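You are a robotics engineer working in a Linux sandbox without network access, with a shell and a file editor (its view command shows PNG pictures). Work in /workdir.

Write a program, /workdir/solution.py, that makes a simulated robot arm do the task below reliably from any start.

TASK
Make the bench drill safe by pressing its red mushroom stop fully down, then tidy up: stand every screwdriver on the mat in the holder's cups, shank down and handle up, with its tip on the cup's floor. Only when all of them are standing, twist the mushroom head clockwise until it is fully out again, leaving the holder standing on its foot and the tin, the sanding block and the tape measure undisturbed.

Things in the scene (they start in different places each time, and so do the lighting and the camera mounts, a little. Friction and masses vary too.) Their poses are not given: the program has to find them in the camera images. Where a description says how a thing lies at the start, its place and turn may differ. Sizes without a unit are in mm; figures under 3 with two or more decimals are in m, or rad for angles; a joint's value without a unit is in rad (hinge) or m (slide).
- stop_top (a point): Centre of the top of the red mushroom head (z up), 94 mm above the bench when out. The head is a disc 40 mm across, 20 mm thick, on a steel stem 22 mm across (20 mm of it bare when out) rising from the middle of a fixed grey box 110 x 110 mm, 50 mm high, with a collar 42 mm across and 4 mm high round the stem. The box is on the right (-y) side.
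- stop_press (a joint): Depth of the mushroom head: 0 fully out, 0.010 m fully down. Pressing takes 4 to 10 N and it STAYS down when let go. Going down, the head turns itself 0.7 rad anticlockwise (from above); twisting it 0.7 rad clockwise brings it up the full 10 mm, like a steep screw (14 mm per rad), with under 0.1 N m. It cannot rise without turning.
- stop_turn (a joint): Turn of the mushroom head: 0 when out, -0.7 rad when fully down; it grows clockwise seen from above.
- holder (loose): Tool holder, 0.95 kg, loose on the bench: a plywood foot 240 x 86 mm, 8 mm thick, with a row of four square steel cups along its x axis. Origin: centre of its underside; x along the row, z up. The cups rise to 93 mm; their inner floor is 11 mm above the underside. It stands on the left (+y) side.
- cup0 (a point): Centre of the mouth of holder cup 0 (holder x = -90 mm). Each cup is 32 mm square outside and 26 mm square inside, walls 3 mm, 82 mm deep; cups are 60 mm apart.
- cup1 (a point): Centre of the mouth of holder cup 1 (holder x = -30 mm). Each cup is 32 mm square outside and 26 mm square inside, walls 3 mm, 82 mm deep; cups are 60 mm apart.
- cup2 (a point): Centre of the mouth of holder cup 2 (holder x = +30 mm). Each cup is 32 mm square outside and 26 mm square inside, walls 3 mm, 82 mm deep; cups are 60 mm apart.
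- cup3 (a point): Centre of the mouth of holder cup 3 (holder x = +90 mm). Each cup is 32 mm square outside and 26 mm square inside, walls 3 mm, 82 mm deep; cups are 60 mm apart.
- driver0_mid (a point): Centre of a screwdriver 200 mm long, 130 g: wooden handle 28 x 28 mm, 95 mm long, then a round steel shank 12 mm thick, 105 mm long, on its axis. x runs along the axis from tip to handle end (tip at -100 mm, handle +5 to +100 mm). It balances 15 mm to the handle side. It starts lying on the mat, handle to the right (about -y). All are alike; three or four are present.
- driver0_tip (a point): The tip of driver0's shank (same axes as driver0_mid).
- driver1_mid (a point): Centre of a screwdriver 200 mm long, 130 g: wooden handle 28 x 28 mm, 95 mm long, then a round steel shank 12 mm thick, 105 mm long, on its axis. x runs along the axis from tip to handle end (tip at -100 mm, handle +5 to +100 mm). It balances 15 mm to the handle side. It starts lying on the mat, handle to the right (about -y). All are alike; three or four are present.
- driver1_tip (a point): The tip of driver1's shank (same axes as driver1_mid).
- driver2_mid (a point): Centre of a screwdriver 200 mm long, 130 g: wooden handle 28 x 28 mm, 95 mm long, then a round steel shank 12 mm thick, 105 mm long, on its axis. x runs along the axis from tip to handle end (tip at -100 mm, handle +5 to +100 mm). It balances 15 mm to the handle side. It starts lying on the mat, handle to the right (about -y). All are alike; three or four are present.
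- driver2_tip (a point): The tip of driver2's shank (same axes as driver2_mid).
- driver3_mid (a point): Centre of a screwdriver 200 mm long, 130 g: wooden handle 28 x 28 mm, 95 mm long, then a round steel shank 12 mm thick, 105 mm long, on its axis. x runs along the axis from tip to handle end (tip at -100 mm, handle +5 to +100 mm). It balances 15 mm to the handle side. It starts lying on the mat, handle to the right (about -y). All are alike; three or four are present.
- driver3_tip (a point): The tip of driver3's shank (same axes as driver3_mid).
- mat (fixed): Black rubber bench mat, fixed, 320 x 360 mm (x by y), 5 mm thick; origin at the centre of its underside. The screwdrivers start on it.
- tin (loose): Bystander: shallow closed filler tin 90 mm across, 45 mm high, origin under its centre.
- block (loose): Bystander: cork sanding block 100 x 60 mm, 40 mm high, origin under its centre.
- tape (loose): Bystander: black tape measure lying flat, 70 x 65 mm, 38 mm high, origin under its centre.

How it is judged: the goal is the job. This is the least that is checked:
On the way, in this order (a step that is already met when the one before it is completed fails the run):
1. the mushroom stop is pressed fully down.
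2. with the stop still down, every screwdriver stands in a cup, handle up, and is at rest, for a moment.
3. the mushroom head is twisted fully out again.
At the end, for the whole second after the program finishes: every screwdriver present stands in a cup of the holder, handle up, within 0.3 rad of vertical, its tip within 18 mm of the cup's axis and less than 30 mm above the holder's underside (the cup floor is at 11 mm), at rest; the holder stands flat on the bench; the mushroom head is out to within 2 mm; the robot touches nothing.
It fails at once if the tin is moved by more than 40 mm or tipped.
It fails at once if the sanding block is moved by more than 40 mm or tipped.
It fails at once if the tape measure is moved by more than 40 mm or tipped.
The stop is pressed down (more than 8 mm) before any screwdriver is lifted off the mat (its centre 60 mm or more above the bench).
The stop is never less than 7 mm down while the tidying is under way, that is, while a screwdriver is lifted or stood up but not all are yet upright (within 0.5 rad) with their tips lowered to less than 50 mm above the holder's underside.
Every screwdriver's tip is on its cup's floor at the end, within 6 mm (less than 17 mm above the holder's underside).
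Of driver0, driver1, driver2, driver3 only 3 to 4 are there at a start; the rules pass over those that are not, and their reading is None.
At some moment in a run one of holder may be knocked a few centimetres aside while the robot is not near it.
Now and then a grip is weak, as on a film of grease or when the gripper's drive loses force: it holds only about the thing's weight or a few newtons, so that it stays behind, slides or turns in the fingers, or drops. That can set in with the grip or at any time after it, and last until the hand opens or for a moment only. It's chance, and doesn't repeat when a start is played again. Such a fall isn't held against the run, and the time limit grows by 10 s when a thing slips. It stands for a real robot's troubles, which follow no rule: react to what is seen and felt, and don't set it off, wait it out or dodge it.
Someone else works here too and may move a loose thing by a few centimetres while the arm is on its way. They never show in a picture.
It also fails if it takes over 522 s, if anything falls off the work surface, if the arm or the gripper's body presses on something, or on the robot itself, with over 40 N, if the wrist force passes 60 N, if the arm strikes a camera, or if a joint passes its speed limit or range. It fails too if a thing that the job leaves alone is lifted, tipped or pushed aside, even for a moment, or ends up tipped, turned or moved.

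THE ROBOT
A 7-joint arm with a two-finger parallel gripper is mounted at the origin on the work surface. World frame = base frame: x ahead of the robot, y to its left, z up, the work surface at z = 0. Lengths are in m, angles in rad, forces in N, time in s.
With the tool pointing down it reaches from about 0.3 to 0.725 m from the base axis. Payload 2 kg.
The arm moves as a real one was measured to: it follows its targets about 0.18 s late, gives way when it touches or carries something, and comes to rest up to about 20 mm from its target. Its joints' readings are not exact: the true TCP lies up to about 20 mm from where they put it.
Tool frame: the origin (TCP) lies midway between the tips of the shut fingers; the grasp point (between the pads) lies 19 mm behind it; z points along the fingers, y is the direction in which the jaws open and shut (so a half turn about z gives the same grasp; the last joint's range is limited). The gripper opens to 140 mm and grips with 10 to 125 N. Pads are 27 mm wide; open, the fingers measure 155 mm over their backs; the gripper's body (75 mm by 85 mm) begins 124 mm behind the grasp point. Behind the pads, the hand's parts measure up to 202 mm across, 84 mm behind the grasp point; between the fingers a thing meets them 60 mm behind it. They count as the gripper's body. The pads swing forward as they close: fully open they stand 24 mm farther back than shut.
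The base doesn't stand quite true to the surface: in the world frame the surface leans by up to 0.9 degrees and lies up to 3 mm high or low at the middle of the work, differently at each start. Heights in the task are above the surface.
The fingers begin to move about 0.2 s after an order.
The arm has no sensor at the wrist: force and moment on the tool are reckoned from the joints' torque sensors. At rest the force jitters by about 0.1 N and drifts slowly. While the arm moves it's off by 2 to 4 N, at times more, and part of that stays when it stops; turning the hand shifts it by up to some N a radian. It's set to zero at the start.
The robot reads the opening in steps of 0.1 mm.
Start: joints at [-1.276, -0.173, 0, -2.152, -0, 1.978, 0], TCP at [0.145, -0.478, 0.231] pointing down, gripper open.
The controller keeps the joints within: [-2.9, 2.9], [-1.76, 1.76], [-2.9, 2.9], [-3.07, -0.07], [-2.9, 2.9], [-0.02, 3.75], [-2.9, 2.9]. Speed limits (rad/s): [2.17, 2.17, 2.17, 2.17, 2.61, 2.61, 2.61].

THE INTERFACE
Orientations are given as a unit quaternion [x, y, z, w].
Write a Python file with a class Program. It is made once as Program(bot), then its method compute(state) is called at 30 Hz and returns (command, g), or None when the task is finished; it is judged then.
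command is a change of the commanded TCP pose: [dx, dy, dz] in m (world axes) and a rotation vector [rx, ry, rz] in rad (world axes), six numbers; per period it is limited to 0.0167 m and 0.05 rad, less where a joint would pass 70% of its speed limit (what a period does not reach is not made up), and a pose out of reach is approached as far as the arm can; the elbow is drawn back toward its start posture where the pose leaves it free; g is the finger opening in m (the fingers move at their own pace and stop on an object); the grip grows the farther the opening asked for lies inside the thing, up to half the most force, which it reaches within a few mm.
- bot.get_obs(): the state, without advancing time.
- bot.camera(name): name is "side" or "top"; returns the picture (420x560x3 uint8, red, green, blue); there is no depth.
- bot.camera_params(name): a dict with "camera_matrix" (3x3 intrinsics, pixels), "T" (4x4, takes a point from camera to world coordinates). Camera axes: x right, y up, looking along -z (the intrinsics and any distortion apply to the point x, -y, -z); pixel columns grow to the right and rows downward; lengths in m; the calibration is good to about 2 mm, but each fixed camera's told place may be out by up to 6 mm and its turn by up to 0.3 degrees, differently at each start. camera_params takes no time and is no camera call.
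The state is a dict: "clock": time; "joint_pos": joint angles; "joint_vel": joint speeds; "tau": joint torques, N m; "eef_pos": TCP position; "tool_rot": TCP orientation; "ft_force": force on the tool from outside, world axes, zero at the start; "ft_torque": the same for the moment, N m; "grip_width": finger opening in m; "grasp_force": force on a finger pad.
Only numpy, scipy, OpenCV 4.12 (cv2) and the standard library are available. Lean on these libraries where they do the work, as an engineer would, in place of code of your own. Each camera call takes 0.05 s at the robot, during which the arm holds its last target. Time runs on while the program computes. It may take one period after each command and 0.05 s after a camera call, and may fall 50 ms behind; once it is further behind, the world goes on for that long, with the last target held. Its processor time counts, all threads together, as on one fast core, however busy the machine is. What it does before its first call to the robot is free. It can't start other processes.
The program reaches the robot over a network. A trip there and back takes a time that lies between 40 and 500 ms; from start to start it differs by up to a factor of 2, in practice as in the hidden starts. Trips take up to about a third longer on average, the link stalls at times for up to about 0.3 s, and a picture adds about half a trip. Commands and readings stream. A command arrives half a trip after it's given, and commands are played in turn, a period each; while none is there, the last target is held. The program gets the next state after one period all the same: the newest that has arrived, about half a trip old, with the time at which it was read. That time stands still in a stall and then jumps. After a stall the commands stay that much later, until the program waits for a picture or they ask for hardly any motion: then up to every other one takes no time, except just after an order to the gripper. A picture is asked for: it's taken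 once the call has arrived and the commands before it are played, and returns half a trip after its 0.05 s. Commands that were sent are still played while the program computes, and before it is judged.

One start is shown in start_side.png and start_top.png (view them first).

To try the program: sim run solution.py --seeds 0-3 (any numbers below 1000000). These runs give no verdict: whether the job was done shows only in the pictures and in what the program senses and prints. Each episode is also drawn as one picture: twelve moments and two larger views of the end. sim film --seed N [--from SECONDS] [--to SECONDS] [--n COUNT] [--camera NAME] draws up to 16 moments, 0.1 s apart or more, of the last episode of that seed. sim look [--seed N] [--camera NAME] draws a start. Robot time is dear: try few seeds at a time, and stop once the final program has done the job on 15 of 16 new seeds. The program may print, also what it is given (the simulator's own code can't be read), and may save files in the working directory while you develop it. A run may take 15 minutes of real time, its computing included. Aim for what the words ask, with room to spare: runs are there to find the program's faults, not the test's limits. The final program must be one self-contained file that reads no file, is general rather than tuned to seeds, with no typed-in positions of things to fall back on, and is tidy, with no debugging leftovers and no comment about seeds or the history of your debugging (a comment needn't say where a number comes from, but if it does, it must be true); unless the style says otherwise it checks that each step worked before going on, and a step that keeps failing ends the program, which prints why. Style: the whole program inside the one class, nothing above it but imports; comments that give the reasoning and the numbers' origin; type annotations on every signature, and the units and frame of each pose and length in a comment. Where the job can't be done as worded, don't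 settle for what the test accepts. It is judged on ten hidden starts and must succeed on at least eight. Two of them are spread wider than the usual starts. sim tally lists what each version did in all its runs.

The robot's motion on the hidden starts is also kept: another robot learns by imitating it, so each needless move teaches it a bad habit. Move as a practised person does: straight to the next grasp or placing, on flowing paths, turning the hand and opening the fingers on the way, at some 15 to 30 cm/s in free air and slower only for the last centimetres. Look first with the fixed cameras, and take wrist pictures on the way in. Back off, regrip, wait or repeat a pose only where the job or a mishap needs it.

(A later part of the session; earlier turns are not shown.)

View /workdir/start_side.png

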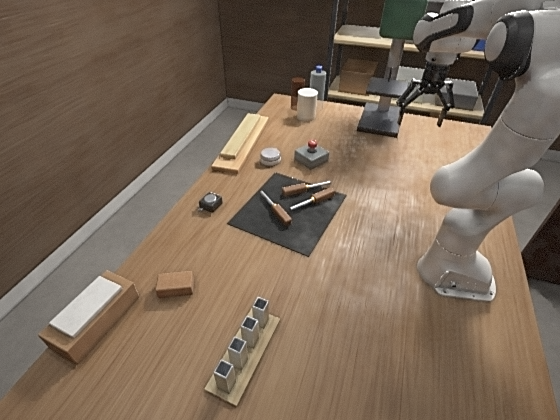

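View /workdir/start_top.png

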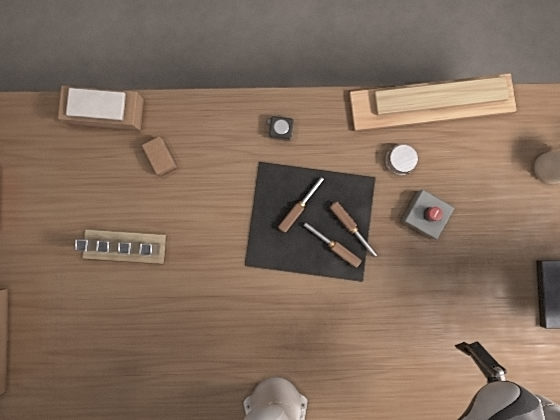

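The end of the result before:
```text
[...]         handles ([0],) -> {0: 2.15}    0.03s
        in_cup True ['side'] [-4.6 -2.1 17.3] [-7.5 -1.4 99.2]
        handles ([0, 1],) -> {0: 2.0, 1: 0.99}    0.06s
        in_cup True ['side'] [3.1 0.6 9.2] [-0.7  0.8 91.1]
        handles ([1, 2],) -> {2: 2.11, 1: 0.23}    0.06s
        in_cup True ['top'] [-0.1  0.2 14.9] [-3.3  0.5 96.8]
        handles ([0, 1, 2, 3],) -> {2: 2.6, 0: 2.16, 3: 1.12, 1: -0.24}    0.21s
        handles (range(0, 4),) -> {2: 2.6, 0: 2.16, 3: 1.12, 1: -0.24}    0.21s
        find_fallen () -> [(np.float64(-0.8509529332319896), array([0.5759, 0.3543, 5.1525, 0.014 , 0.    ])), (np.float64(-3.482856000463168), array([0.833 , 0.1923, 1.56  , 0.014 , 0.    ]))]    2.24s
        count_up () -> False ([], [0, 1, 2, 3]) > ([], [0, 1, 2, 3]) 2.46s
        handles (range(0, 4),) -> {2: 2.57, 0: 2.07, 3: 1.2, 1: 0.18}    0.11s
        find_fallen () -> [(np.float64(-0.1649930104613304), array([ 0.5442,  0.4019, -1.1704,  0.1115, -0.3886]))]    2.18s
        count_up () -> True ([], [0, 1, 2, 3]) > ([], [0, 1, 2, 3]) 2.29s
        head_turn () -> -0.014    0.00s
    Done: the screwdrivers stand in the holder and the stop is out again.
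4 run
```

```bash
cd /workdir && wc solution.py && sed -n 1,420p solution.py
```

```bash
cd /workdir && ls -t pics | head; cat out.txt | tail -20; sim tally
```

```text
 1553 11873 94735 solution.py
import itertools
from collections import deque
from collections.abc import Callable, Generator, Sequence
from typing import Any, NamedTuple

import cv2
import numpy as np
from scipy.spatial.transform import Rotation


class Program:
    """Presses the stop, stands the screwdrivers in the holder, and twists the stop out again.

    Neither the joint readings nor the camera mounts are good enough for a 12 mm shank in a 26 mm
    cup. So one Kalman filter holds their errors together with the poses of the things, and every
    look fits the outlines of the hand and of the things to both pictures. The arm looks from just
    short of each grasp and each cup, which also shows what has been moved or has slipped.

    Lengths are in m, angles in rad, forces in N, times in s. A pose is a 4x4 matrix from the
    thing's own frame to the world frame unless a comment says otherwise. Every action is a
    generator that yields one command per period.
    """

    class Failure(Exception):
        """A step that keeps failing; it ends the program."""

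    class View(NamedTuple):
        name: str
        image: np.ndarray  # float RGB
        matrix: np.ndarray  # intrinsics, pixels
        mount: np.ndarray  # camera to world, as told
        joints: np.ndarray  # readings when the picture was taken, rad
        opening: float  # of the fingers, m

    class Shape(NamedTuple):
        """Convex parts whose joint outline is sought in the pictures."""
        parts: list[np.ndarray]  # corner points, m, in the body's frame
        colour: np.ndarray  # RGB weights that score higher inside the outline than outside
        covers: list[np.ndarray]  # convex parts that may hide the outline, m, world frame

    class Edges(NamedTuple):
        """Outline points of one body, matched to edges in one picture."""
        body: str
        view: "Program.View"
        points: np.ndarray  # m, in the body's frame
        normals: np.ndarray  # outward, in the picture
        found: np.ndarray  # pixels

    Action = Generator[np.ndarray, None, Any]

    # The arm: the Franka Panda's modified DH table, which reproduces the reported TCP pose.
    LINK_A = (0.0, 0.0, 0.0, 0.0825, -0.0825, 0.0, 0.088)  # m
    LINK_D = (0.333, 0.0, 0.316, 0.0, 0.384, 0.0, 0.0)  # m
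    LINK_TWIST = np.pi / 2 * np.array([0, -1, 1, 1, -1, 1, 1])  # rad
    TOOL_LENGTH = 0.35087  # m, from the last joint's frame to the TCP
    FLANGE = 0.107  # m, from the last joint's frame to the flange
    POSTURE = np.array([-1.276, -0.173, 0.0, -2.152, 0.0, 1.978, 0.0])  # rad, the start
    PERIOD = 1 / 30  # s

    # Fitted to recorded motion: the controller's pull on the elbow (per period), its springs at
    # the joints (N m/rad) and at the flange (N/m, N m/rad), and the joints' friction (N m).
    POSTURE_PULL = np.array([0.0, 0.008, 0.018, 0.012, 0.008, 0.02, 0.0])
    JOINT_SPRING = np.array([40.0, 30.0, 50.0, 25.0, 35.0, 25.0, 10.0])
    FLANGE_SPRING = np.array([400.0, 400.0, 400.0, 15.0, 15.0, 15.0])
    FRICTION = np.array([1.0, 1.3, 0.9, 1.1, 0.7, 0.85, 0.42])

    # The things, from the task; heights in m above the bench.
    MAT_TOP = 0.005
    HEAD_TOP = 0.094
    HEAD_TRAVEL = 0.010
    HEAD_TURN = 0.7  # rad
    CUP_X = (-0.09, -0.03, 0.03, 0.09)  # m, holder frame
    CUP_MOUTH = 0.093
    CUP_FLOOR = 0.011
    HANDLE = 0.028  # m, thickness
    SHANK = 0.012  # m, thickness
    TIP = np.array([-0.1, 0.0, 0.0])  # m, screwdriver frame
    SPINE = np.outer(np.linspace(-0.1, 0.1, 7), [1, 0, 0])  # m, points along its axis
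    UP = np.array([0.0, 0.0, 1.0])

    # The filter's state. Things on the bench are (x, y, yaw) in the bench's frame.
    SLOT = {
        "joints": slice(0, 7),  # true angle minus reading, rad
        "top": slice(7, 13),  # mount error: shift (m) and rotation vector (rad), world axes
        "side": slice(13, 19),
        "bench": slice(19, 22),  # height (m) and lean about world x and y (rad)
        "slack": slice(22, 25),  # TCP error that joint offsets do not explain, m, world axes
        "mat": slice(25, 28),
        "stop": slice(28, 31),
        "depth": slice(31, 32),  # of the mushroom head, m
        "holder": slice(32, 35),
    }

    PINCH = np.array([0.0, 0.0, -0.015])  # m, tool frame: about the middle of the pads' contact
    TILTS = np.array([0.15, 0.3, 0.45, 0.6, 0.72])  # rad, the hand's choice of leans at a grasp
    BALANCE = 0.023  # m along the screwdriver: as near its balance point as the pads' width allows
    # rad. A screwdriver enters its cup leaning this much away from the standing ones, to pass their
    # handles, and ends leaning as much toward them, to settle out of the next one's way.
    LEAN = 0.05
    AWKWARD = 18.0  # cost beyond which a grasp or placing is no good; usual ones cost under 8
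    HOVER = 0.14  # m, tip above the bench for the look at a cup: room for it to have slid down
    STAND_OFF = 0.075  # m back along the fingers for the look at a grasp: above all that lies about
    AJAR = 0.048  # m, opening round a handle: 10 mm to spare each side, yet clear of its neighbours

    # RGB weights that set a thing off from the brown bench or the black mat.
    DARK = np.array([-0.33, -0.33, -0.33], np.float32)
    BLUE = np.array([0.0, 0.0, 0.8], np.float32)  # steel
    WARM = np.array([1.0, 0.0, -0.7], np.float32)  # handle on the mat
    GREY = np.array([-0.8, 0.0, 1.0], np.float32)  # stop box
    RED = np.array([1.0, -1.0, 0.0], np.float32)  # mushroom head
    PLYWOOD = np.array([-1.5, 2.4, -0.4], np.float32)  # holder foot

    WORK = np.array([0.5, 0.0])  # m, world: the middle of the arm's reach, round which things are sought
    STEP_LIMIT = (0.0165, 0.049)  # m and rad per period, just inside the interface's limits

    def __init__(self, bot: Any) -> None:
        cv2.setNumThreads(1)  # all threads' time counts, so more of them gain nothing
        self.bot = bot
        self.state: dict[str, Any] = {}
        self.views: list[Program.View] = []  # of the latest look
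        self.masked: dict[str, np.ndarray] = {}  # the same pictures; a 4th channel is 0 on the robot
        self.first: dict[str, np.ndarray] = {}  # the pictures of the first look
        self.eyes: list[np.ndarray] = []  # places of the top and the side camera, m, world

        # Priors: about half of the worst errors that the robot's description allows.
        self.x, self.cov = np.zeros(35), np.eye(35)
        self.reset("joints", 0.0, 0.012)
        self.reset("top", 0.0, [0.0035] * 3 + [0.003] * 3)
        self.reset("side", 0.0, [0.0035] * 3 + [0.003] * 3)
        self.reset("bench", 0.0, (0.002, 0.008, 0.008))
        self.reset("slack", 0.0, 0.001)
        self.reset("depth", 0.0, 0.0002)

        self.loose: list[np.ndarray] = []  # lying screwdrivers, as lying() takes them
        self.total = 0  # screwdrivers present
        self.filled: list[int] = []  # cups
        self.order: list[int] = []  # cups, in the order of filling
        self.held: np.ndarray | None = None  # the screwdriver in the hand, as in_hand() takes it
        self.loosened = False  # whether its grip has been felt to weaken, or it has hit something
        self.taken = np.zeros(5)  # where that one lay
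        self.mark_out: float | None = None  # heading of the head's stripe when it is out, rad

        self.grip = 0.14  # opening asked for, m
        self.sent = np.eye(4)  # the controller's target, world as the joint readings see it
        self.goal = np.eye(4)  # where the tool should truly be
        self.q = np.zeros(7)  # true joint angles that give the goal
        self.sliding = np.zeros(7)  # direction in which each joint last moved, -1 to 1
        self.trim = np.zeros(3)  # correction of the target, m, world axes
        self.way_out = np.zeros(3)  # how the next arc leaves the present pose, m, world axes
        self.lag = 20  # periods from a command until its effect is read
        self.trail: deque[tuple[np.ndarray, np.ndarray]] = deque(maxlen=60)  # past goals and trims
        self.script = self.job()

    def compute(self, state: dict[str, Any]) -> tuple[np.ndarray, float] | None:
        self.state = state
        self.loosened |= self.held is not None and state["grasp_force"] < 30  # half the usual
        try:
            return next(self.script), self.grip
        except StopIteration:
            print("Done: the screwdrivers stand in the holder and the stop is out again.")
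        except self.Failure as reason:
            print(f"Giving up: {reason}.")
        return None

    # ------------------------------------------------------------------ geometry

    @staticmethod
    def rigid(turn: Any, shift: Any) -> np.ndarray:
        """Pose(s) from rotation vector(s) in rad and shift(s) in m."""
        turn, shift = np.broadcast_arrays(np.asarray(turn, float), np.asarray(shift, float))
        pose = np.zeros(turn.shape[:-1] + (4, 4))
        matrices = Rotation.from_rotvec(turn.reshape(-1, 3).copy()).as_matrix()
        pose[..., :3, :3] = matrices.reshape(turn.shape[:-1] + (3, 3))
        pose[..., :3, 3] = shift
        pose[..., 3, 3] = 1.0
        return pose

    @staticmethod
    def place(pose: np.ndarray, points: np.ndarray) -> np.ndarray:
        """Point(s) in m, taken from a pose's own frame to its parent frame."""
        if points.ndim == 1:
            return pose[..., :3, :3] @ points + pose[..., :3, 3]
        return points @ np.swapaxes(pose[..., :3, :3], -1, -2) + pose[..., None, :3, 3]

    @staticmethod
    def between(start: np.ndarray, end: np.ndarray) -> np.ndarray:
        """Shift (m) and rotation vector (rad), in world axes, from one pose to another."""
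        turn = end[..., :3, :3] @ np.swapaxes(start[..., :3, :3], -1, -2)
        vector = Rotation.from_matrix(turn.reshape(-1, 3, 3)).as_rotvec()
        return np.concatenate([end[..., :3, 3] - start[..., :3, 3],
                               vector.reshape(turn.shape[:-1])], axis=-1)

    def moved(self, pose: np.ndarray, shift: Any, turn: Any = (0.0, 0.0, 0.0)) -> np.ndarray:
        """A pose shifted (m) and turned about its own origin (rad), both in world axes."""
        result = self.rigid(turn, 0.0) @ pose
        result[..., :3, 3] = pose[..., :3, 3] + shift
        return result

    @staticmethod
    def box(centre: Any, size: Any) -> np.ndarray:
        """Corners of a box, m."""
        return np.array(list(itertools.product((-0.5, 0.5), repeat=3))) * size + centre

    @staticmethod
    def cylinder(radius: float, start: float, end: float, axis: int) -> np.ndarray:
        """Rim points of a cylinder along a coordinate axis, m."""
        angles = np.linspace(0, 2 * np.pi, 16, endpoint=False)
        rims = [(h, radius * np.cos(a), radius * np.sin(a)) for h in (start, end) for a in angles]
        return np.roll(rims, axis, axis=1)

    def links(self, q: np.ndarray) -> np.ndarray:
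        """Poses of the seven joints' frames and of the tool, for joint angles (..., 7)."""
        cos, sin = np.cos(q), np.sin(q)
        twist_cos, twist_sin = np.cos(self.LINK_TWIST), np.sin(self.LINK_TWIST)
        frames = np.zeros(q.shape[:-1] + (8, 4, 4))
        step = frames[..., :7, :, :]
        step[..., 0, 0], step[..., 0, 1], step[..., 0, 3] = cos, -sin, self.LINK_A
        step[..., 1, 0], step[..., 1, 1] = sin * twist_cos, cos * twist_cos
        step[..., 2, 0], step[..., 2, 1] = sin * twist_sin, cos * twist_sin
        step[..., 1, 2], step[..., 1, 3] = -twist_sin, -twist_sin * self.LINK_D
        step[..., 2, 2], step[..., 2, 3] = twist_cos, twist_cos * self.LINK_D
        step[..., 3, 3] = 1.0
        frames[..., 7, :, :] = np.eye(4)
        frames[..., 7, 2, 3] = self.TOOL_LENGTH
        for i in range(1, 8):
            frames[..., i, :, :] = frames[..., i - 1, :, :] @ frames[..., i, :, :]
        return frames

    def tool(self, q: np.ndarray) -> np.ndarray:
        """Pose of the tool for joint angles."""
        return self.links(q)[..., 7, :, :]

    @staticmethod
    def jacobian(frames: np.ndarray, point: np.ndarray) -> np.ndarray:
        """6x7 Jacobian, world axes, of a point (m, world) that moves with the tool."""
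        axes = frames[..., :7, :3, 2]
        swing = np.cross(axes, point[..., None, :] - frames[..., :7, :3, 3])
        return np.swapaxes(np.concatenate([swing, axes], axis=-1), -1, -2)

    def hand_parts(self, opening: float) -> list[np.ndarray]:
        """The gripper as convex parts (m, tool frame): a Robotiq 2F-140's linkage and body."""
        def bar(a: np.ndarray, b: np.ndarray, width: float, thickness: float) -> np.ndarray:
            across = np.array([b[1] - a[1], a[0] - b[0]]) / np.linalg.norm(b - a) * thickness / 2
            return np.array([[x, *(end + side * across)] for x in (-width / 2, width / 2)
                             for end in (a, b) for side in (-1, 1)])

        # Each finger is a parallelogram with 100 mm links; its points are (y, z). The bars' sizes
        # are fitted to the hand's outline in pictures, where dark parts look a little thin.
        swing = np.arcsin((opening / 2 - 0.0037) / 0.1)
        along = np.array([np.sin(swing), np.cos(swing)])
        out = np.array([along[1], -along[0]])
        inner, outer = np.array([0.0127, -0.179]), np.array([0.0283, -0.184])
        pad_root = np.array([opening / 2 + 0.00375, inner[1] + 0.1 * along[1]])
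        finger = [bar(pad_root, pad_root + [0.0, 0.0785], 0.0245, 0.0064),
                  bar(inner, inner + 0.103 * along, 0.034, 0.013),
                  bar(outer + 0.029 * along + 0.021 * out, outer + 0.105 * along, 0.0225, 0.0115),
                  bar(inner + 0.096 * along, outer + 0.096 * along, 0.0255, 0.008)]
        body = [self.cylinder(0.0365, -0.24, -0.188, 2), self.box((0, 0, -0.169), (0.035, 0.074, 0.04))]
        return finger + [part * [1, -1, 1] for part in finger] + body

    def arm_balls(self, q: np.ndarray) -> tuple[np.ndarray, np.ndarray]:
        """Centres (m, world) and radii (m) of balls that cover the arm up to the flange."""
        layout = [(0, (0, 0, -0.27), 0.13), (0, (0, 0, -0.13), 0.10), (0, (0, 0, 0), 0.125),
                  (2, (0, 0, -0.2), 0.09), (2, (0, 0, -0.1), 0.085), (2, (0.02, 0, -0.03), 0.085),
                  (3, (0, 0, 0), 0.115), (4, (0, 0, -0.28), 0.085), (4, (0, 0.02, -0.21), 0.08),
                  (4, (0, 0.06, -0.14), 0.065), (4, (0, 0.075, -0.07), 0.06),
                  (4, (0, 0.06, 0), 0.075), (5, (0, 0, 0), 0.07), (6, (0, 0, -0.03), 0.07),
                  (6, (0, 0, 0.03), 0.062), (6, (0.015, 0.015, 0.08), 0.066)]
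        index, centres, radii = zip(*layout)
        frames = self.links(q)[..., list(index), :, :]
        turned = (frames[..., :3, :3] @ np.array(centres, float)[..., None])[..., 0]
        return turned + frames[..., :3, 3], np.array(radii)

    def hand_balls(self, q: np.ndarray, opening: float) -> tuple[np.ndarray, np.ndarray]:
        """Centres (m, world) and radii (m) of balls that cover the gripper."""
        half = opening / 2
        finger = [(x, half + 0.002, z, 0.007) for x in (-0.008, 0.008) for z in (-0.008, -0.026, -0.044)]
        finger += [(0, half + 0.012, -0.075, 0.022), (0, half / 2 + 0.026, -0.11, 0.025),
                   (0, 0.043, -0.15, 0.03)]
        balls = np.array(finger + [(x, -y, z, r) for x, y, z, r in finger]
                         + [(0, 0, -0.18, 0.042), (0, 0, -0.225, 0.045)])
        return self.place(self.tool(q), balls[:, :3]), balls[:, 3]

    @staticmethod
    def hidden(points: np.ndarray, eye: np.ndarray, centres: np.ndarray,
               radii: np.ndarray) -> np.ndarray:
        """Which points (m, world) lie on a line of sight from the eye that passes through a ball."""
        rays = points - eye
        rays = rays / np.linalg.norm(rays, axis=-1, keepdims=True)
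        along = rays @ np.swapaxes(centres - eye, -1, -2)
        beside = np.sum((centres - eye) ** 2, axis=-1)[..., None, :] - along ** 2
        return np.any(beside < radii ** 2, axis=-1)

    # ------------------------------------------------------------------ the filter

    def reset(self, slot: str, value: Any, sigma: Any) -> None:
        """Forget what is known about one slot of the state and start from a new guess."""
        where = self.SLOT[slot]
        self.x[where] = value
        self.cov[where, :] = self.cov[:, where] = 0.0
        self.cov[where, where] = np.diag(np.broadcast_to(sigma, self.x[where].shape) ** 2)

    def pose(self, body: str, x: np.ndarray | None = None,
             joints: np.ndarray | None = None) -> np.ndarray:
        """Pose of a body, by default for the present estimate and the newest joint readings."""
        x = self.x if x is None else x
        if body == "hand":
            joints = self.state["joint_pos"] if joints is None else joints
            hand = self.tool(joints + x[..., self.SLOT["joints"]])
            hand[..., :3, 3] += x[..., self.SLOT["slack"]]
            return hand
        # The bench's frame is the world's, leaning about a point in the middle of the reach.
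        middle = np.array([0.5, 0.0, 0.0])
        lean = x[..., self.SLOT["bench"]]
        bench = self.rigid(lean[..., [1, 2, 2]] * [1, 1, 0], middle + lean[..., :1] * self.UP)
        bench[..., :3, 3] -= bench[..., :3, :3] @ middle
        if body == "bench":
            return bench
        flat = x[..., self.SLOT["stop" if body == "head" else body]]
        height = self.HEAD_TOP - x[..., self.SLOT["depth"]] if body == "head" else 0.0
        return bench @ self.rigid(flat * self.UP, flat * [1, 1, 0] + height * self.UP)

    def eye(self, view: View, x: np.ndarray | None = None) -> np.ndarray:
        """Pose of a camera, corrected for its mount's error."""
        error = (self.x if x is None else x)[..., self.SLOT[view.name]]
        return self.moved(view.mount, error[..., :3], error[..., 3:])

    def project(self, view: View, points: np.ndarray, x: np.ndarray | None = None) -> np.ndarray:
        """Pixels (column, row) of points (m, world)."""
        local = self.place(np.linalg.inv(self.eye(view, x)), points)
        rays = (local * [1, -1, -1]) @ view.matrix.T
        return rays[..., :2] / rays[..., 2:]

    def linearise(self, function: Callable[[np.ndarray], np.ndarray]) -> tuple[np.ndarray, np.ndarray]:
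        """Value and Jacobian, at the present estimate, of a function of a batch of states."""
        values = function(self.x + np.vstack([np.zeros_like(self.x), 1e-5 * np.eye(len(self.x))]))
        return values[0], np.moveaxis(values[1:] - values[0], 0, -1) / 1e-5

    def fuse(self, matches: list[Edges], prior: np.ndarray, information: np.ndarray) -> np.ndarray:
        """Move the estimate to the robust best fit of edges and prior; return its covariance."""
        start, rows, misses, weights = self.x.copy(), [], [], []
        for edges in matches:
            def miss(x: np.ndarray, e: Program.Edges = edges) -> np.ndarray:
                world = self.place(self.pose(e.body, x, e.view.joints), e.points)
                return np.sum((self.project(e.view, world, x) - e.found) * e.normals, axis=-1)

            value, slope = self.linearise(miss)
            rows.append(slope)
            misses.append(value)
            # Neighbouring points share their errors, so a body counts as some 25 points at most.
            weights.append(np.full(len(value), 1 / (0.5 ** 2 * max(1.0, len(value) / 25))))
        if not matches:
            return np.linalg.inv(information)
        rows, misses, weights = np.vstack(rows), np.concatenate(misses), np.concatenate(weights)
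        trust = weights
        for scale in (2.0, 1.0, 0.7, 0.7, 0.7):  # pixels; Cauchy weights shed the wrong edges
            hessian = information + rows.T @ (trust[:, None] * rows)
            step = np.linalg.solve(hessian, information @ (prior - start) - rows.T @ (trust * misses))
            trust = weights / (1 + ((misses + rows @ step) / scale) ** 2)
        self.x = start + step
        return np.linalg.inv(hessian)

    def measure(self, miss: Callable[[np.ndarray], np.ndarray], sigma: float) -> None:
        """Update the filter with the fact that a function of the state is zero, within sigma."""
        value, slope = self.linearise(miss)
        gain = self.cov @ slope / (slope @ self.cov @ slope + sigma ** 2)
        self.x, self.cov = self.x - gain * value, self.cov - np.outer(gain, slope @ self.cov)

    def refine(self, views: list[View], bodies: list[str]) -> None:
        """Update the filter with the outlines of some bodies."""
        prior, information = self.x.copy(), np.linalg.inv(self.cov)
        for wide in (True, False, False):
            matches = [self.match(body, view, wide) for body in bodies for view in views]
            self.cov = self.fuse([edges for edges in matches if edges], prior, information)

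    # ------------------------------------------------------------------ outlines

    def shapes(self, body: str, opening: float) -> list[Shape]:
        """What a body looks like."""
        # A standing screwdriver may lean, so its cover widens upward.
        holder = self.pose("holder")
        standing = [self.place(holder, np.vstack([self.box((self.CUP_X[i], 0, 0.09), (0.04, 0.04, 0)),
                                                  self.box((self.CUP_X[i], 0, 0.215), (0.09, 0.09, 0))]))
                    for i in self.filled]
        carried = []
        if self.held is not None:
            parts = (self.box((0.0525, 0, 0), (0.095, self.HANDLE, self.HANDLE)), self.cylinder(0.006, -0.1, 0.005, 0))
            carried = [self.place(self.pose("hand") @ self.in_hand(self.held), part) for part in parts]
        cups = [self.place(holder, self.box((x, 0, 0.05), (0.034, 0.034, 0.088))) for x in self.CUP_X]
        if body == "hand":
            return [self.Shape(self.hand_parts(opening), self.DARK, carried[:1])]
        if body == "mat":
            return [self.Shape([self.box((0, 0, 0.0025), (0.32, 0.36, 0.005))], self.DARK,
                               cups)]
        if body == "stop":
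            head = self.place(self.pose("head"), self.cylinder(0.022, -0.04, 0.002, 2))
            return [self.Shape([self.box((0, 0, 0.025), (0.11, 0.11, 0.05))], self.GREY, [head])]
        if body == "head":
            return [self.Shape([self.cylinder(0.02, -0.02, 0.0, 2)], self.RED, [])]
        mouths = [self.box((x, 0, self.CUP_MOUTH), (0.026, 0.026, 0)) for x in self.CUP_X]
        foot = self.box((0, 0, 0.004), (0.24, 0.086, 0.008))
        return [self.Shape([foot], self.PLYWOOD, standing + cups + carried),
                self.Shape(mouths, self.DARK, standing + carried)]

    def outline(self, body: str, view: View) -> tuple[np.ndarray, ...]:
        """Visible outline points (m, body frame) with their pixels, normals and colour weights."""
        def hull(world: np.ndarray) -> tuple[np.ndarray, ...]:
            pixels = self.place(camera, world) * [1, -1, -1] @ view.matrix.T
            pixels = pixels[:, :2] / pixels[:, 2:]
            order = cv2.convexHull(pixels.astype(np.float32), returnPoints=False)[:, 0]
            sides = pixels[np.roll(order, -1)] - pixels[order]
            lengths = np.maximum(np.linalg.norm(sides, axis=1), 1e-6)
            return order, pixels[order], sides[:, ::-1] * [1, -1] / lengths[:, None], lengths

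        eye, pose = self.eye(view), self.pose(body, joints=view.joints)
        camera, pieces = np.linalg.inv(eye), []
        for shape in self.shapes(body, view.opening):
            hulls = [hull(self.place(pose, part)) for part in shape.parts]
            points, normals = [], []
            for part, (order, _, outward, lengths) in zip(shape.parts, hulls):
```

```text
film_26_8.png
film_26_7.png
film_26_6.png
film_26_5.png
part_2_5.png
part_1_5.png
film_22_5.png
film_22_4.png
film_22_3.png
film_22_2.png
    [13] t=65.7 t cpu=0.07 off=[ 2.9 -1.   7. ] trim=[ 0. -2. -0.] hv=0.55 hol=[0.491  0.4009 3.022 ] q=[ 0.72 -0.01  0.34 -2.47 -1.33  2.45  2.14]
        in_cup True ['top'] [-0.1  0.2 14.9] [-3.3  0.5 96.8]
    [14] t=71.3 ts cpu=0.26 off=[-0.1 -5.5 -5.7] trim=[0. 0. 0.] hv=0.46 hol=[0.4912 0.4009 3.0236] q=[-0.38  0.45 -0.39 -1.68  0.18  2.1   1.27]
        handles ([0, 1, 2, 3],) -> {2: 2.6, 0: 2.16, 3: 1.12, 1: -0.24}    0.21s
        handles (range(0, 4),) -> {2: 2.6, 0: 2.16, 3: 1.12, 1: -0.24}    0.21s
        find_fallen () -> [(np.float64(-0.8509529332319896), array([0.5759, 0.3543, 5.1525, 0.014 , 0.    ])), (np.float64(-3.482856000463168), array([0.833 , 0.1923, 1.56  , 0.014 , 0.    ]))]    2.24s
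        count_up () -> False ([], [0, 1, 2, 3]) > ([], [0, 1, 2, 3]) 2.46s
    [15] t=75.5 ts cpu=0.16 off=[-6.3  3.5  6.2] trim=[0. 0. 0.] hv=0.47 hol=[0.4917 0.4014 3.0234] q=[-0.84 -0.53 -0.23 -2.4  -0.12  1.87  1.62]
        handles (range(0, 4),) -> {2: 2.57, 0: 2.07, 3: 1.2, 1: 0.18}    0.11s
        find_fallen () -> [(np.float64(-0.1649930104613304), array([ 0.5442,  0.4019, -1.1704,  0.1115, -0.3886]))]    2.18s
        count_up () -> True ([], [0, 1, 2, 3]) > ([], [0, 1, 2, 3]) 2.29s
        approach True 78.1+1.0s trim [-3.1  2.4  2.9]
    [16] t=83.2 t cpu=0.07 off=[-3.2 -0.  -1.9] trim=[-3.  2.  3.] hv=0.47 hol=[0.4917 0.4013 3.0235] q=[-0.83  0.28 -0.05 -1.76  0.24  2.07  1.96]
        head_turn () -> -0.014    0.00s
    Done: the screwdrivers stand in the holder and the stop is out again.
seed 5 drawn, picture: /workdir/pics/film_26_5.png
seed 6 drawn, picture: /workdir/pics/film_26_6.png
seed 7 drawn, picture: /workdir/pics/film_26_7.png
seed 8 drawn, picture: /workdir/pics/film_26_8.png
4 run
version 1, snap.py: 2 runs, on seeds 0-1; peak wrist force 0 N, highest fall 0 mm, largest shift of a thing to be left alone 0 mm
version 2, snap.py: 10 runs, on seeds 2-11; peak wrist force 0 N, highest fall 0 mm, largest shift of a thing to be left alone 0 mm
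version 3, probe.py: 1 runs, on seeds 0; peak wrist force 2 N, highest fall 0 mm, largest shift of a thing to be left alone 0 mm
version 4, probe.py: 1 runs, on seeds 3; peak wrist force 2 N, highest fall 0 mm, largest shift of a thing to be left alone 0 mm
version 5, dev.py: 1 runs, on seeds 0; peak wrist force 20 N, highest fall 65 mm, largest shift of a thing to be left alone 0 mm
version 6, dev.py: 3 runs, on seeds 0-2; peak wrist force 24 N, highest fall 48 mm, largest shift of a thing to be left alone 5 mm
version 7, dev.py: 4 runs, on seeds 2-5; peak wrist force 60 N, highest fall 24 mm, largest shift of a thing to be left alone 0 mm
version 8, dev.py: 4 runs, on seeds 5-8; peak wrist force 22 N, highest fall 4 mm, largest shift of a thing to be left alone 0 mm
The program as it stands hasn't run.
```

```bash
cd /workdir && sed -n 420,820p solution.py
```

```bash
cd /workdir && sed -n 820,1180p solution.py
```

```bash
cd /workdir && sed -n 1180,1560p solution.py
```

View /workdir/pics/film_26_8.png

```text
            for part, (order, _, outward, lengths) in zip(shape.parts, hulls):
                marks = np.concatenate([[0.0], np.cumsum(lengths)])
                stations = np.arange(0.7, marks[-1], 1.5)  # pixels along the outline
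                ring = part[np.append(order, order[0])]
                points.append(np.column_stack([np.interp(stations, marks, c) for c in ring.T]))
                normals.append(outward[np.searchsorted(marks, stations) - 1])
            points, normals = np.vstack(points), np.vstack(normals)
            pixels = self.project(view, self.place(pose, points))
            free = np.ones(len(points), bool)
            for _, corners, outward, _ in hulls + [hull(cover) for cover in shape.covers]:
                beyond = (pixels + 1.5 * normals) @ outward.T - np.sum(corners * outward, axis=1)
                free &= beyond.max(axis=1) > 0.5
            pieces.append([a[free] for a in (points, pixels, normals, np.tile(shape.colour, (len(free), 1)))])
        points, pixels, normals, colours = (np.vstack(a) for a in zip(*pieces))
        q, world = view.joints + self.x[self.SLOT["joints"]], self.place(pose, points)
        seen = np.all((pixels > 4) & (pixels < np.array(view.image.shape[1::-1]) - 5), axis=1)
        seen &= ~self.hidden(world, eye[:3, 3], *self.arm_balls(q))
        if body != "hand":
            centres, radii = self.hand_balls(q, view.opening)
            seen &= ~self.hidden(world, eye[:3, 3], centres, radii + 0.006)
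        return points[seen], pixels[seen], normals[seen], colours[seen]

    @staticmethod
    def sample(image: np.ndarray, pixels: np.ndarray) -> np.ndarray:
        """Interpolated values of an image at a two-dimensional array of pixels."""
        return cv2.remap(image, pixels.astype(np.float32), None, cv2.INTER_LINEAR,
                         borderMode=cv2.BORDER_REPLICATE)

    def contrast(self, view: View, pixels: np.ndarray, normals: np.ndarray,
                 colours: np.ndarray) -> np.ndarray:
        """Drop of the weighted colour from inside to outside, at pixels (point, trial, 2)."""
        step = 0.75 * normals[:, None]
        drop = self.sample(view.image, pixels - step) - self.sample(view.image, pixels + step)
        return (drop @ colours[:, :, None])[..., 0]

    def match(self, body: str, view: View, wide: bool) -> Edges | None:
        """Find a body's outline in a picture, or None if too little of it shows."""
        points, pixels, normals, colours = self.outline(body, view)
        if len(points) < 10:
            return None
        if wide:
            # Slide the outline as a whole first, as far as the filter is unsure of it.
            centre = points.mean(axis=0, keepdims=True)
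            _, slope = self.linearise(lambda x: self.project(
                view, self.place(self.pose(body, x, view.joints), centre), x)[:, 0])
            spread = slope @ self.cov @ slope.T + 0.7 ** 2 * np.eye(2)
            shifts = np.mgrid[-14:15, -14:15].reshape(2, -1).T
            distance = np.sum(shifts @ np.linalg.inv(spread) * shifts, axis=1)
            shifts, distance = shifts[distance < 16], distance[distance < 16]
            score = np.tanh(self.contrast(view, pixels[:, None] + shifts, normals, colours) / 25)
            pixels = pixels + shifts[np.argmax(score.mean(axis=0) - 0.005 * distance)]
        reach = 2.5 if wide else 1.75  # pixels
        offsets = np.arange(-reach, reach + 0.1, 0.25)
        drops = self.contrast(view, pixels[:, None] + offsets[:, None] * normals[:, None], normals, colours)
        best, peak = drops.argmax(axis=1), drops.max(axis=1)
        good = (peak > 10) & (best > 0) & (best < len(offsets) - 1)  # well above the pixel noise
        if good.sum() < max(8, 0.3 * len(points)):
            return None
        crest = np.maximum(drops[good] - 0.7 * peak[good, None], 0.0)
        offset = crest @ offsets / crest.sum(axis=1)
        return self.Edges(body, view, points[good], normals[good],
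                          pixels[good] + offset[:, None] * normals[good])

    # ------------------------------------------------------------------ searching the bench

    def clear_of_robot(self, view: View) -> np.ndarray:
        """An image that is 1 where the picture shows the scene and 0 where it shows the robot."""
        q, eye = view.joints + self.x[self.SLOT["joints"]], self.eye(view)
        mask = np.ones(view.image.shape[:2], np.float32)
        centres, radii = self.arm_balls(q)
        for pixel, radius, depth in zip(self.project(view, centres), radii, (eye[:3, 3] - centres) @ eye[:3, 2]):
            if depth > radius:
                cv2.circle(mask, np.int32(pixel.round()).tolist(), int(view.matrix[0, 0] * radius / depth) + 1, 0.0, -1)
        hand = self.pose("hand", joints=view.joints)
        for part in self.hand_parts(view.opening) + [self.box((0, 0, -0.175), (0.03, 0.14, 0.03))]:
            outline = cv2.convexHull(np.int32(self.project(view, self.place(hand, part)).round()))
            cv2.fillConvexPoly(mask, outline, 0.0)
            cv2.polylines(mask, [outline], True, 0.0, 2)
        return mask

    def plan_view(self, view: View, image: np.ndarray, flat: Any, height: float, half: float,
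                  cell: float) -> np.ndarray:
        """An image resampled on a level square round flat = (x, y, yaw), bench frame.

        Columns run along the yaw and rows across it. Height, half side and cell size are in m.
        """
        count = round(half / cell)
        corners = np.array([[-1, -1, 0], [1, -1, 0], [1, 1, 0], [-1, 1, 0]]) * count
        square = self.pose("bench") @ self.rigid(flat[2] * self.UP, (flat[0], flat[1], height))
        warp = cv2.getPerspectiveTransform(np.float32(corners[:, :2] + count),
                                           np.float32(self.project(view, self.place(square, corners * cell))))
        return cv2.warpPerspective(image, warp, (2 * count + 1,) * 2,
                                   flags=cv2.INTER_LINEAR | cv2.WARP_INVERSE_MAP)

    @staticmethod
    def patches(plan: np.ndarray, cell: float, size: tuple[float, float],
                offsets: Sequence[tuple[float, float]]) -> np.ndarray:
        """For each cell of a plan view, the means over rectangles at some offsets from it (m)."""
        mean = cv2.blur(plan, [2 * int(side / cell / 2) + 1 for side in size])
        return np.array([np.roll(mean, (-round(y / cell), -round(x / cell)), (0, 1)) for x, y in offsets])

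    def sweep(self, score: Callable[[np.ndarray, float], np.ndarray], centre: Any, reach: float,
              overhang: float, yaws: np.ndarray, count: int = 1) -> list[tuple[float, np.ndarray]]:
        """The best scores and their (x, y, yaw), bench frame, within reach (m) of a centre.

        score(flat, half) gives a plan view of scores; overhang (m) is the template's radius.
        """
        peaks = []
        for yaw in yaws:
            plan = score(np.array([*centre[:2], yaw]), reach + overhang)
            middle = len(plan) // 2
            cell = (reach + overhang) / middle
            inside = cv2.circle(np.zeros(plan.shape, np.uint8), (middle, middle), round(reach / cell), 1, -1)
            for _ in range(count):
                _, value, _, at = cv2.minMaxLoc(plan, inside)
                cv2.circle(inside, at, round(0.025 / cell), 0, -1)
                offset = complex(at[0] - middle, at[1] - middle) * cell * np.exp(1j * yaw)
                peaks.append((value, np.array([centre[0] + offset.real, centre[1] + offset.imag, yaw])))
        return sorted(peaks, key=lambda peak: -peak[0])

    def find_mat(self, top: View) -> None:
        """The mat is the largest dark patch on the bench, set off on all four sides."""
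        dark = np.float32(top.image.max(axis=2) < 85) * np.float32(top.image @ self.WARM < 30)

        def score(flat: np.ndarray, half: float) -> np.ndarray:
            plan = self.plan_view(top, dark, flat, self.MAT_TOP, half, 0.005)
            inside, around = (self.patches(plan, 0.005, (0.32 + rim, 0.36 + rim), [(0, 0)])[0]
                              for rim in (0.0, 0.06))
            return 3 * inside - 2.5 * around

        value, flat = self.sweep(score, self.WORK, 0.3, 0.22, np.arange(0, np.pi, 0.06))[0]
        if value < 0.3:
            raise self.Failure("the mat is not to be seen")
        self.reset("mat", flat, (0.008, 0.008, 0.04))

    def find_stop(self, top: View) -> None:
        """The stop is a red disc above a grey square."""
        red, grey = top.image @ self.RED, np.clip(top.image @ self.GREY, -20, 20)

        def score(flat: np.ndarray, half: float) -> np.ndarray:
            head = self.plan_view(top, red, flat, self.HEAD_TOP, half, 0.004)
            case = self.plan_view(top, grey, flat, 0.05, half, 0.004)
            rim = self.patches(head, 0.004, (0.012, 0.012), [(0.034, 0), (-0.034, 0), (0, 0.034), (0, -0.034)])
            corners = self.patches(case, 0.004, (0.02, 0.02), list(itertools.product((-0.044, 0.044), repeat=2)))
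            return self.patches(head, 0.004, (0.03, 0.03), [(0, 0)])[0] - rim.max(axis=0) + corners.mean(axis=0)

        _, rough = self.sweep(score, self.WORK, 0.65, 0.06, np.zeros(1))[0]
        value, flat = self.sweep(score, rough, 0.02, 0.06, np.arange(0, np.pi / 2, 0.06))[0]
        if value < 40:
            raise self.Failure("the stop is not to be seen")
        self.reset("stop", flat, (0.006, 0.006, 0.1))

    def find_holder(self, centre: Any, reach: float, yaws: np.ndarray) -> tuple[float, np.ndarray]:
        """Score and (x, y, yaw), bench frame, of the best plywood foot with dark mouths above."""
        layers = []
        for view in self.views:
            clear, smooth = self.masked[view.name][..., 3], cv2.GaussianBlur(view.image, (0, 0), 0.8)
            # Ratios of the colours, which shadows leave alone.
            ratios = smooth / (smooth.sum(axis=2, keepdims=True) + 30)
            plywood = np.clip(((ratios @ self.PLYWOOD) - 0.1) / 0.04, -1, 1)
            mouth = np.clip((95 - smooth[..., 0]) / 20, 0, 1) * np.clip(ratios @ self.GREY / 0.04, 0, 1)
            layers.append((view, plywood * np.clip((smooth[..., 0] - 60) / 20, 0, 1) * clear, mouth * clear))
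        empty = [(x, 0.0) for i, x in enumerate(self.CUP_X) if i not in self.filled]

        def score(flat: np.ndarray, half: float) -> np.ndarray:
            foot = sum(self.plan_view(v, image, flat, 0.008, half, 0.004) for v, image, _ in layers)
            mouths = sum(self.plan_view(v, image, flat, self.CUP_MOUTH, half, 0.004) for v, _, image in layers)
            inside, around = (self.patches(foot, 0.004, (0.24 + rim, 0.086 + rim), [(0, 0)])[0]
                              for rim in (0.0, 0.024))
            total = 2.0 * inside - 2.0 * around
            if empty:
                dark, rims = (self.patches(mouths, 0.004, (side, side), empty) for side in (0.022, 0.044))
                total += 0.25 * np.sum(dark - rims, axis=0)
            return total / len(self.views)

        return self.sweep(score, centre, reach, 0.14, yaws)[0]

    def find_drivers(self, view: View, centre: Any, reach: float, yaws: np.ndarray,
                     count: int) -> list[tuple[float, np.ndarray]]:
        """Scores and (x, y, yaw), bench frame, of up to count lying screwdrivers, best first.

        The shank is a bright, colourless streak, with the wood of the handle at one end of it.
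        """
        layers = cv2.transform(view.image, np.array([self.BLUE, self.WARM, self.GREY]))
        layers, cell = layers * self.masked[view.name][..., 3:], 0.003

        def score(flat: np.ndarray, half: float) -> np.ndarray:
            steel, wood, grey = cv2.split(self.plan_view(view, layers, flat, 0.019, half, cell))
            middle, left, right = self.patches(steel, cell, (0.027, 0.009), [(0, 0), (0, 0.012), (0, -0.012)])
            streak = np.clip((middle - np.maximum(left, right)) / 30, -1, 1)
            streak = np.minimum(streak, self.patches(grey, cell, (0.027, 0.009), [(0, 0)])[0] / 10 + 1)
            shank = self.patches(streak, cell, (0, 0), [(x, 0) for x in (-0.084, -0.054, -0.024, -0.117)])
            middle, left, right = self.patches(wood, cell, (0.027, 0.015), [(0, 0), (0, 0.024), (0, -0.024)])
            # Wood on the wooden bench only just stands out, so that counts for little.
            apart = np.minimum(np.abs(middle - left) / 25, 1) + np.minimum(np.abs(middle - right) / 25, 1)
            wooden = np.clip((middle - 30) / 25, 0, 1) * (0.6 + 0.2 * apart)
            handle = self.patches(wooden, cell, (0, 0), [(x, 0) for x in (0.018, 0.051, 0.084)])
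            steel_part = (shank[:3].mean(axis=0) + shank[:3].min(axis=0)) / 2 - 0.3 * np.maximum(shank[3], 0)
            # The last term centres the peak on the shank.
            return (steel_part * (handle.mean(axis=0) + handle.min(axis=0)) / 2
                    + self.patches(steel, cell, (0.087, 0.009), [(-0.054, 0)])[0] / 2500)

        def shank_centre(flat: np.ndarray) -> np.ndarray:
            return flat[:2] - 0.054 * np.array([np.cos(flat[2]), np.sin(flat[2])])

        found: list[tuple[float, np.ndarray]] = []
        for value, flat in self.sweep(score, centre, reach, 0.135, yaws, count):
            if len(found) < count and all(np.linalg.norm(shank_centre(flat) - shank_centre(other)) > 0.025
                                          and np.linalg.norm(flat[:2] - other[:2]) > 0.015 for _, other in found):
                found.append((value, flat))
        return found

    def mark_angle(self, top: View) -> float | None:
        """Heading (rad, modulo pi) of the white stripe on the mushroom head; None if it is hidden."""
        flat, height = self.x[self.SLOT["stop"]] * [1, 1, 0], self.HEAD_TOP - self.x[self.SLOT["depth"]][0]
        if self.plan_view(top, self.masked["top"][..., 3], flat, height, 0.016, 0.001).min() < 1:
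            return None
        green = self.plan_view(top, top.image[..., 1], flat, height, 0.016, 0.001)
        disc = cv2.circle(np.zeros(green.shape, np.float32), (16, 16), 15, 1.0, -1)
        level, peak = np.percentile(green[disc > 0], (50, 98))
        moments = cv2.moments(np.maximum(green - (0.7 * level + 0.3 * peak), 0) * disc)
        axis = complex(moments["mu20"] - moments["mu02"], 2 * moments["mu11"])
        is_stripe = abs(axis) > 0.4 * (moments["mu20"] + moments["mu02"])
        return np.angle(axis) / 2 if is_stripe else None

    # ------------------------------------------------------------------ fitting screwdrivers

    def driver_rim(self, view: View, poses: np.ndarray) -> tuple[np.ndarray, ...]:
        """Pixels on screwdrivers' outlines, their normals, whether each is bare, and the handles' axes.

        In order: 9 along the shank and 9 along the handle on one side, the same on the other side,
        the tip, 3 round the handle's end, and 3 on the near edge of that end if it faces the camera.
        """
        stations = np.concatenate([np.linspace(-0.094, -0.014, 9), np.linspace(0.012, 0.094, 9)])
        marks = np.vstack([np.outer([*stations, -0.1, 0.005, 0.0995], [1, 0, 0]), np.eye(3)[1:] * 0.01 + [0.094, 0, 0]])
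        world = self.place(poses, marks)
        pixels = self.project(view, world).astype(np.float32)
        axis, tip, neck, butt = pixels[:, :18], pixels[:, 18:19], pixels[:, 19:20], pixels[:, 20:21]
        along = (butt - tip) / (np.linalg.norm(butt - tip, axis=2, keepdims=True) + 1e-6)
        across = along[..., ::-1] * np.float32([1, -1])
        # How far the handle's section reaches in four directions: a square with rounded corners.
        ways = np.concatenate([across, along, 0.77 * along + 0.64 * across, 0.77 * along - 0.64 * across], axis=1)
        section = pixels[:, 21:] - axis[:, 17:]  # pixels per 10 mm along its two sides
        share = ways @ section.transpose(0, 2, 1)
        size = np.linalg.norm(share, axis=2, keepdims=True) + 1e-6
        corners = (0.95 * np.tanh(5 * share / size) + 0.37 * share / size) @ section
        reach = np.sum(corners * ways, axis=2, keepdims=True)
        depth = np.float32((view.mount[:3, 3] - world[:, :18]) @ view.mount[:3, 2:3])
        half = np.concatenate([0.53 * size[:, :1], reach[:, :1]], axis=1).repeat(9, axis=1) * depth[:, 17:] / depth
        rim = np.concatenate([axis + half * across, axis - half * across, tip - 0.25 * size[:, 1:2] * along,
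                              butt + corners[:, 1:], butt - corners[:, 1:]], axis=1)
        normals = np.concatenate([across.repeat(18, axis=1), -across.repeat(18, axis=1), -along,
                                  ways[:, 1:], -ways[:, 1:]], axis=1)
        bare = np.sum((neck - rim) * along, axis=2) > reach[:, 1] + 1  # not in front of or behind the handle
        bare[:, np.r_[9:18, 27:36, 37:40]] = True
        toward = view.mount[:3, 3] - world[:, 20]
        bare[:, 40:] = (np.sum(toward * poses[:, :3, 0], axis=1) > 0.6 * np.linalg.norm(toward, axis=1))[:, None]
        return rim, normals, bare, axis[:, 9:]

    def evidence(self, poses: np.ndarray, new: bool = False, shank: bool = True) -> np.ndarray:
        """How strongly the pictures speak for (+) or against (-) a screwdriver at each pose.

        Both its sides must show as edges, of any colour since steel mirrors its surroundings, and
        the handle must be wooden. What the robot hides counts neither way. With new, edges that
        were there in the first pictures do not count. One clear view on the mat gives about 3.5.
        """
        total = np.zeros(len(poses))
        for view in self.views:
            rim, normals, bare, axis = self.driver_rim(view, poses)
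            within, without = rim - 0.9 * normals, rim + 0.9 * normals
            inside, outside, core = (self.sample(self.masked[view.name], at) for at in (within, without, axis))
            seen = np.float32(bare & (inside[..., 3] + outside[..., 3] > 1.9))
            seen[:, np.r_[0:9, 18:27, 36]] *= shank
            drops = [(inside - outside)[..., :3]]
            if new:
                first = self.first[view.name]
                drops.append(drops[0] - self.sample(first, within) + self.sample(first, without))
            # Three points make a stretch: averaging them before taking the size quells the noise.
            stretches = np.float32(np.r_[np.arange(37) // 3, 13, 13, 13, 14, 14, 14] == np.arange(15)[:, None])
            count = seen @ stretches.T
            size = np.min([np.linalg.norm(stretches @ (d * seen[..., None]), axis=2) for d in drops], axis=0)
            edge = size / (size + 20 * np.maximum(count, 1))
            opposite = np.r_[6:12, 0:6, 12, 14, 13]
            edge = (edge + np.minimum(edge, np.where(count > 0, edge, 1)[:, opposite])) / 2
            warmth = (core[..., 0] - core[..., 2]) / (core[..., :3].sum(axis=2) + 30)
            wooden = np.where(core[..., 3] > 0.9, np.clip((warmth - 0.03) / 0.04, 0, 1), 1)
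            edge[:, [3, 4, 5, 9, 10, 11, 13, 14]] *= wooden.reshape(-1, 3, 3).mean(axis=2)[:, [0, 1, 2, 0, 1, 2, 2, 2]]
            # Bare bench gives about 0.25 from its grain, a faint true edge 0.5, a clear one 0.8.
            total += (edge - 0.36) * count @ np.r_[np.ones(12), 2.5, 1.5, 1.5] / 6
        return total

    def fit_driver(self, poses: Callable[[np.ndarray], np.ndarray], guess: np.ndarray, reach: Any, step: Any,
                   allowed: Callable[[np.ndarray], np.ndarray] | None = None,
                   **how: bool) -> tuple[float, np.ndarray]:
        """The best evidence and its parameters, on a grid round a guess that is then made finer.

        poses turns a batch of parameters into screwdriver poses. A slight pull toward the guess
        settles what the pictures leave open.
        """
        best, step = guess, np.array(step, float)
        counts = np.round(np.array(reach) / step)
        for _ in range(4):
            grid = np.meshgrid(*(np.arange(-n, n + 1) for n in counts), indexing="ij")
            trials = best + np.stack(grid, axis=-1).reshape(-1, len(guess)) * step
            if allowed is not None and allowed(trials).any():
                trials = trials[allowed(trials)]
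            scores = self.evidence(poses(trials), **how)
            index = np.argmax(scores - 0.25 * np.sum(((trials - guess) / np.maximum(reach, 1e-6)) ** 2, axis=1))
            best, step, counts = trials[index], step / 2, np.minimum(counts, 1)
        return scores[index], best

    def lying(self, flat: np.ndarray) -> np.ndarray:
        """Pose(s) of a lying screwdriver from (x, y, yaw, height of its centre, pitch), bench frame."""
        turned = self.rigid(flat[..., 2:3] * self.UP, flat[..., [0, 1, 3]])
        return self.pose("bench") @ turned @ self.rigid(flat[..., 4:] * [0, 1, 0], 0.0)

    def in_hand(self, held: np.ndarray) -> np.ndarray:
        """Pose(s) in the tool frame of a screwdriver between the pads, which leave it three freedoms.

        They are the pinch point's x and z in the screwdriver's frame (m) and its pitch (rad).
        """
        pitched = self.rigid(held[..., 2:] * [0, 1, 0], self.PINCH)
        return pitched @ self.rigid(0.0, -held[..., [0, 0, 1]] * [1, 0, 1])

    def leaning(self, cup: int, lean: np.ndarray) -> np.ndarray:
        """Poses of a screwdriver let go in a cup, from its lean about holder x and y and its roll (rad)."""
        middle = self.rigid(lean * [1, 1, 0], (self.CUP_X[cup], 0, 0.052))
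        upright = self.rigid(lean * self.UP, (0, 0, 0.059)) @ self.rigid((0, -np.pi / 2, 0), 0.0)
        return self.pose("holder") @ middle @ upright

    # ------------------------------------------------------------------ moving

    @staticmethod
    def ease(u: Any) -> Any:
        """A smooth rise from 0 to 1 as u goes from 0 to 1."""
        u = np.clip(u, 0.0, 1.0)
        return u * u * (3 - 2 * u)

    def spring_target(self, push: float) -> np.ndarray:
        """The target that holds the joints at self.q against friction, the load and a push (N, down).

        The arm is a soft spring, some 0.5 N/mm, in which friction alone leaves 5 mm of play. Only
        four fifths of the friction are offset, since too much would make the arm hunt.
        """
        frames = self.links(self.q)
        flange = self.jacobian(frames, self.place(frames[6], self.FLANGE * self.UP))
        stiffness = np.diag(self.JOINT_SPRING) + flange.T @ (self.FLANGE_SPRING[:, None] * flange)
        lift = 1.3 * (self.held is not None) - push  # a screwdriver weighs 1.3 N
        torque = 0.8 * self.FRICTION * self.sliding + lift * self.jacobian(frames, frames[7, :3, 3])[2]
        return self.tool(self.q - self.x[self.SLOT["joints"]] + np.linalg.solve(stiffness, torque))

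    def rebase(self) -> None:
        """With the arm at rest, take where it truly is as the start of the next motion."""
        self.q = self.state["joint_pos"] + self.x[self.SLOT["joints"]]
        self.goal = self.pose("hand")
        # Commands are changes, so calling the present target right takes up any error in it.
        self.sent, self.trim = self.spring_target(0.0), np.zeros(3)
        self.trail.extend([(self.goal, self.trim.copy())] * self.trail.maxlen)

    def step(self, goal: np.ndarray, steer: np.ndarray | None = None, push: float = 0.0) -> np.ndarray:
        """One period's command toward a goal for the tool, pushing down with some N.

        If steer names a point (m, tool frame), its measured error is trimmed away. The readings
        are old, so they are compared with the goal and the trim of the time they stem from.
        """
        frames = self.links(self.q)
        jacobian = self.jacobian(frames, frames[7, :3, 3])
        inverse = jacobian.T @ np.linalg.inv(jacobian @ jacobian.T + 1e-4 * np.eye(6))
        change = inverse @ self.between(frames[7], self.moved(goal, -self.x[self.SLOT["slack"]]))
        change += (np.eye(7) - inverse @ jacobian) @ (self.POSTURE_PULL * (self.POSTURE - self.q))
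        change /= max(1.0, np.abs(change).max() / 0.048)  # the controller cuts at 0.05 rad a period
        self.q, self.goal = self.q + change, goal
        if steer is not None:
            past = list(self.trail)[-self.lag - 12:-self.lag + 4]
            errors = self.place(np.array([pose for pose, _ in past]), steer) - self.place(self.pose("hand"), steer)
            then = np.argmin(np.linalg.norm(errors, axis=1))
            correction = np.clip(0.12 * (past[then][1] + errors[then] - self.trim), -0.0005, 0.0005)
            self.trim += correction
            change = change + inverse[:, :3] @ correction
        self.trail.append((goal, self.trim.copy()))
        self.sliding = np.clip(self.sliding + np.clip(change / 0.003, -0.3, 0.3), -1, 1)
        command = self.between(self.sent, self.moved(self.spring_target(push), self.trim))
        command /= max(1.0, *(np.linalg.norm(command.reshape(2, 3), axis=1) / self.STEP_LIMIT))
        self.sent = self.moved(self.sent, command[:3], command[3:])
        return command

    def hold(self, periods: int, until: Callable[[], bool] = lambda: False) -> Action:
        """Keep the target for some periods, or until a condition is met."""
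        for _ in range(periods):
            if until():
                return
            self.trail.append((self.goal, self.trim.copy()))
            yield np.zeros(6)

    def dropped(self) -> bool:
        """Whether the fingers have closed past the part they held."""
        return self.held is not None and self.state["grip_width"] < 0.65 * self.thickness(self.held[0])

    def follow(self, path: np.ndarray, joints: np.ndarray, speed: float = 0.28) -> Action:
        """Run along tool poses at up to a speed in m/s; joints are the angles that go with them.
```

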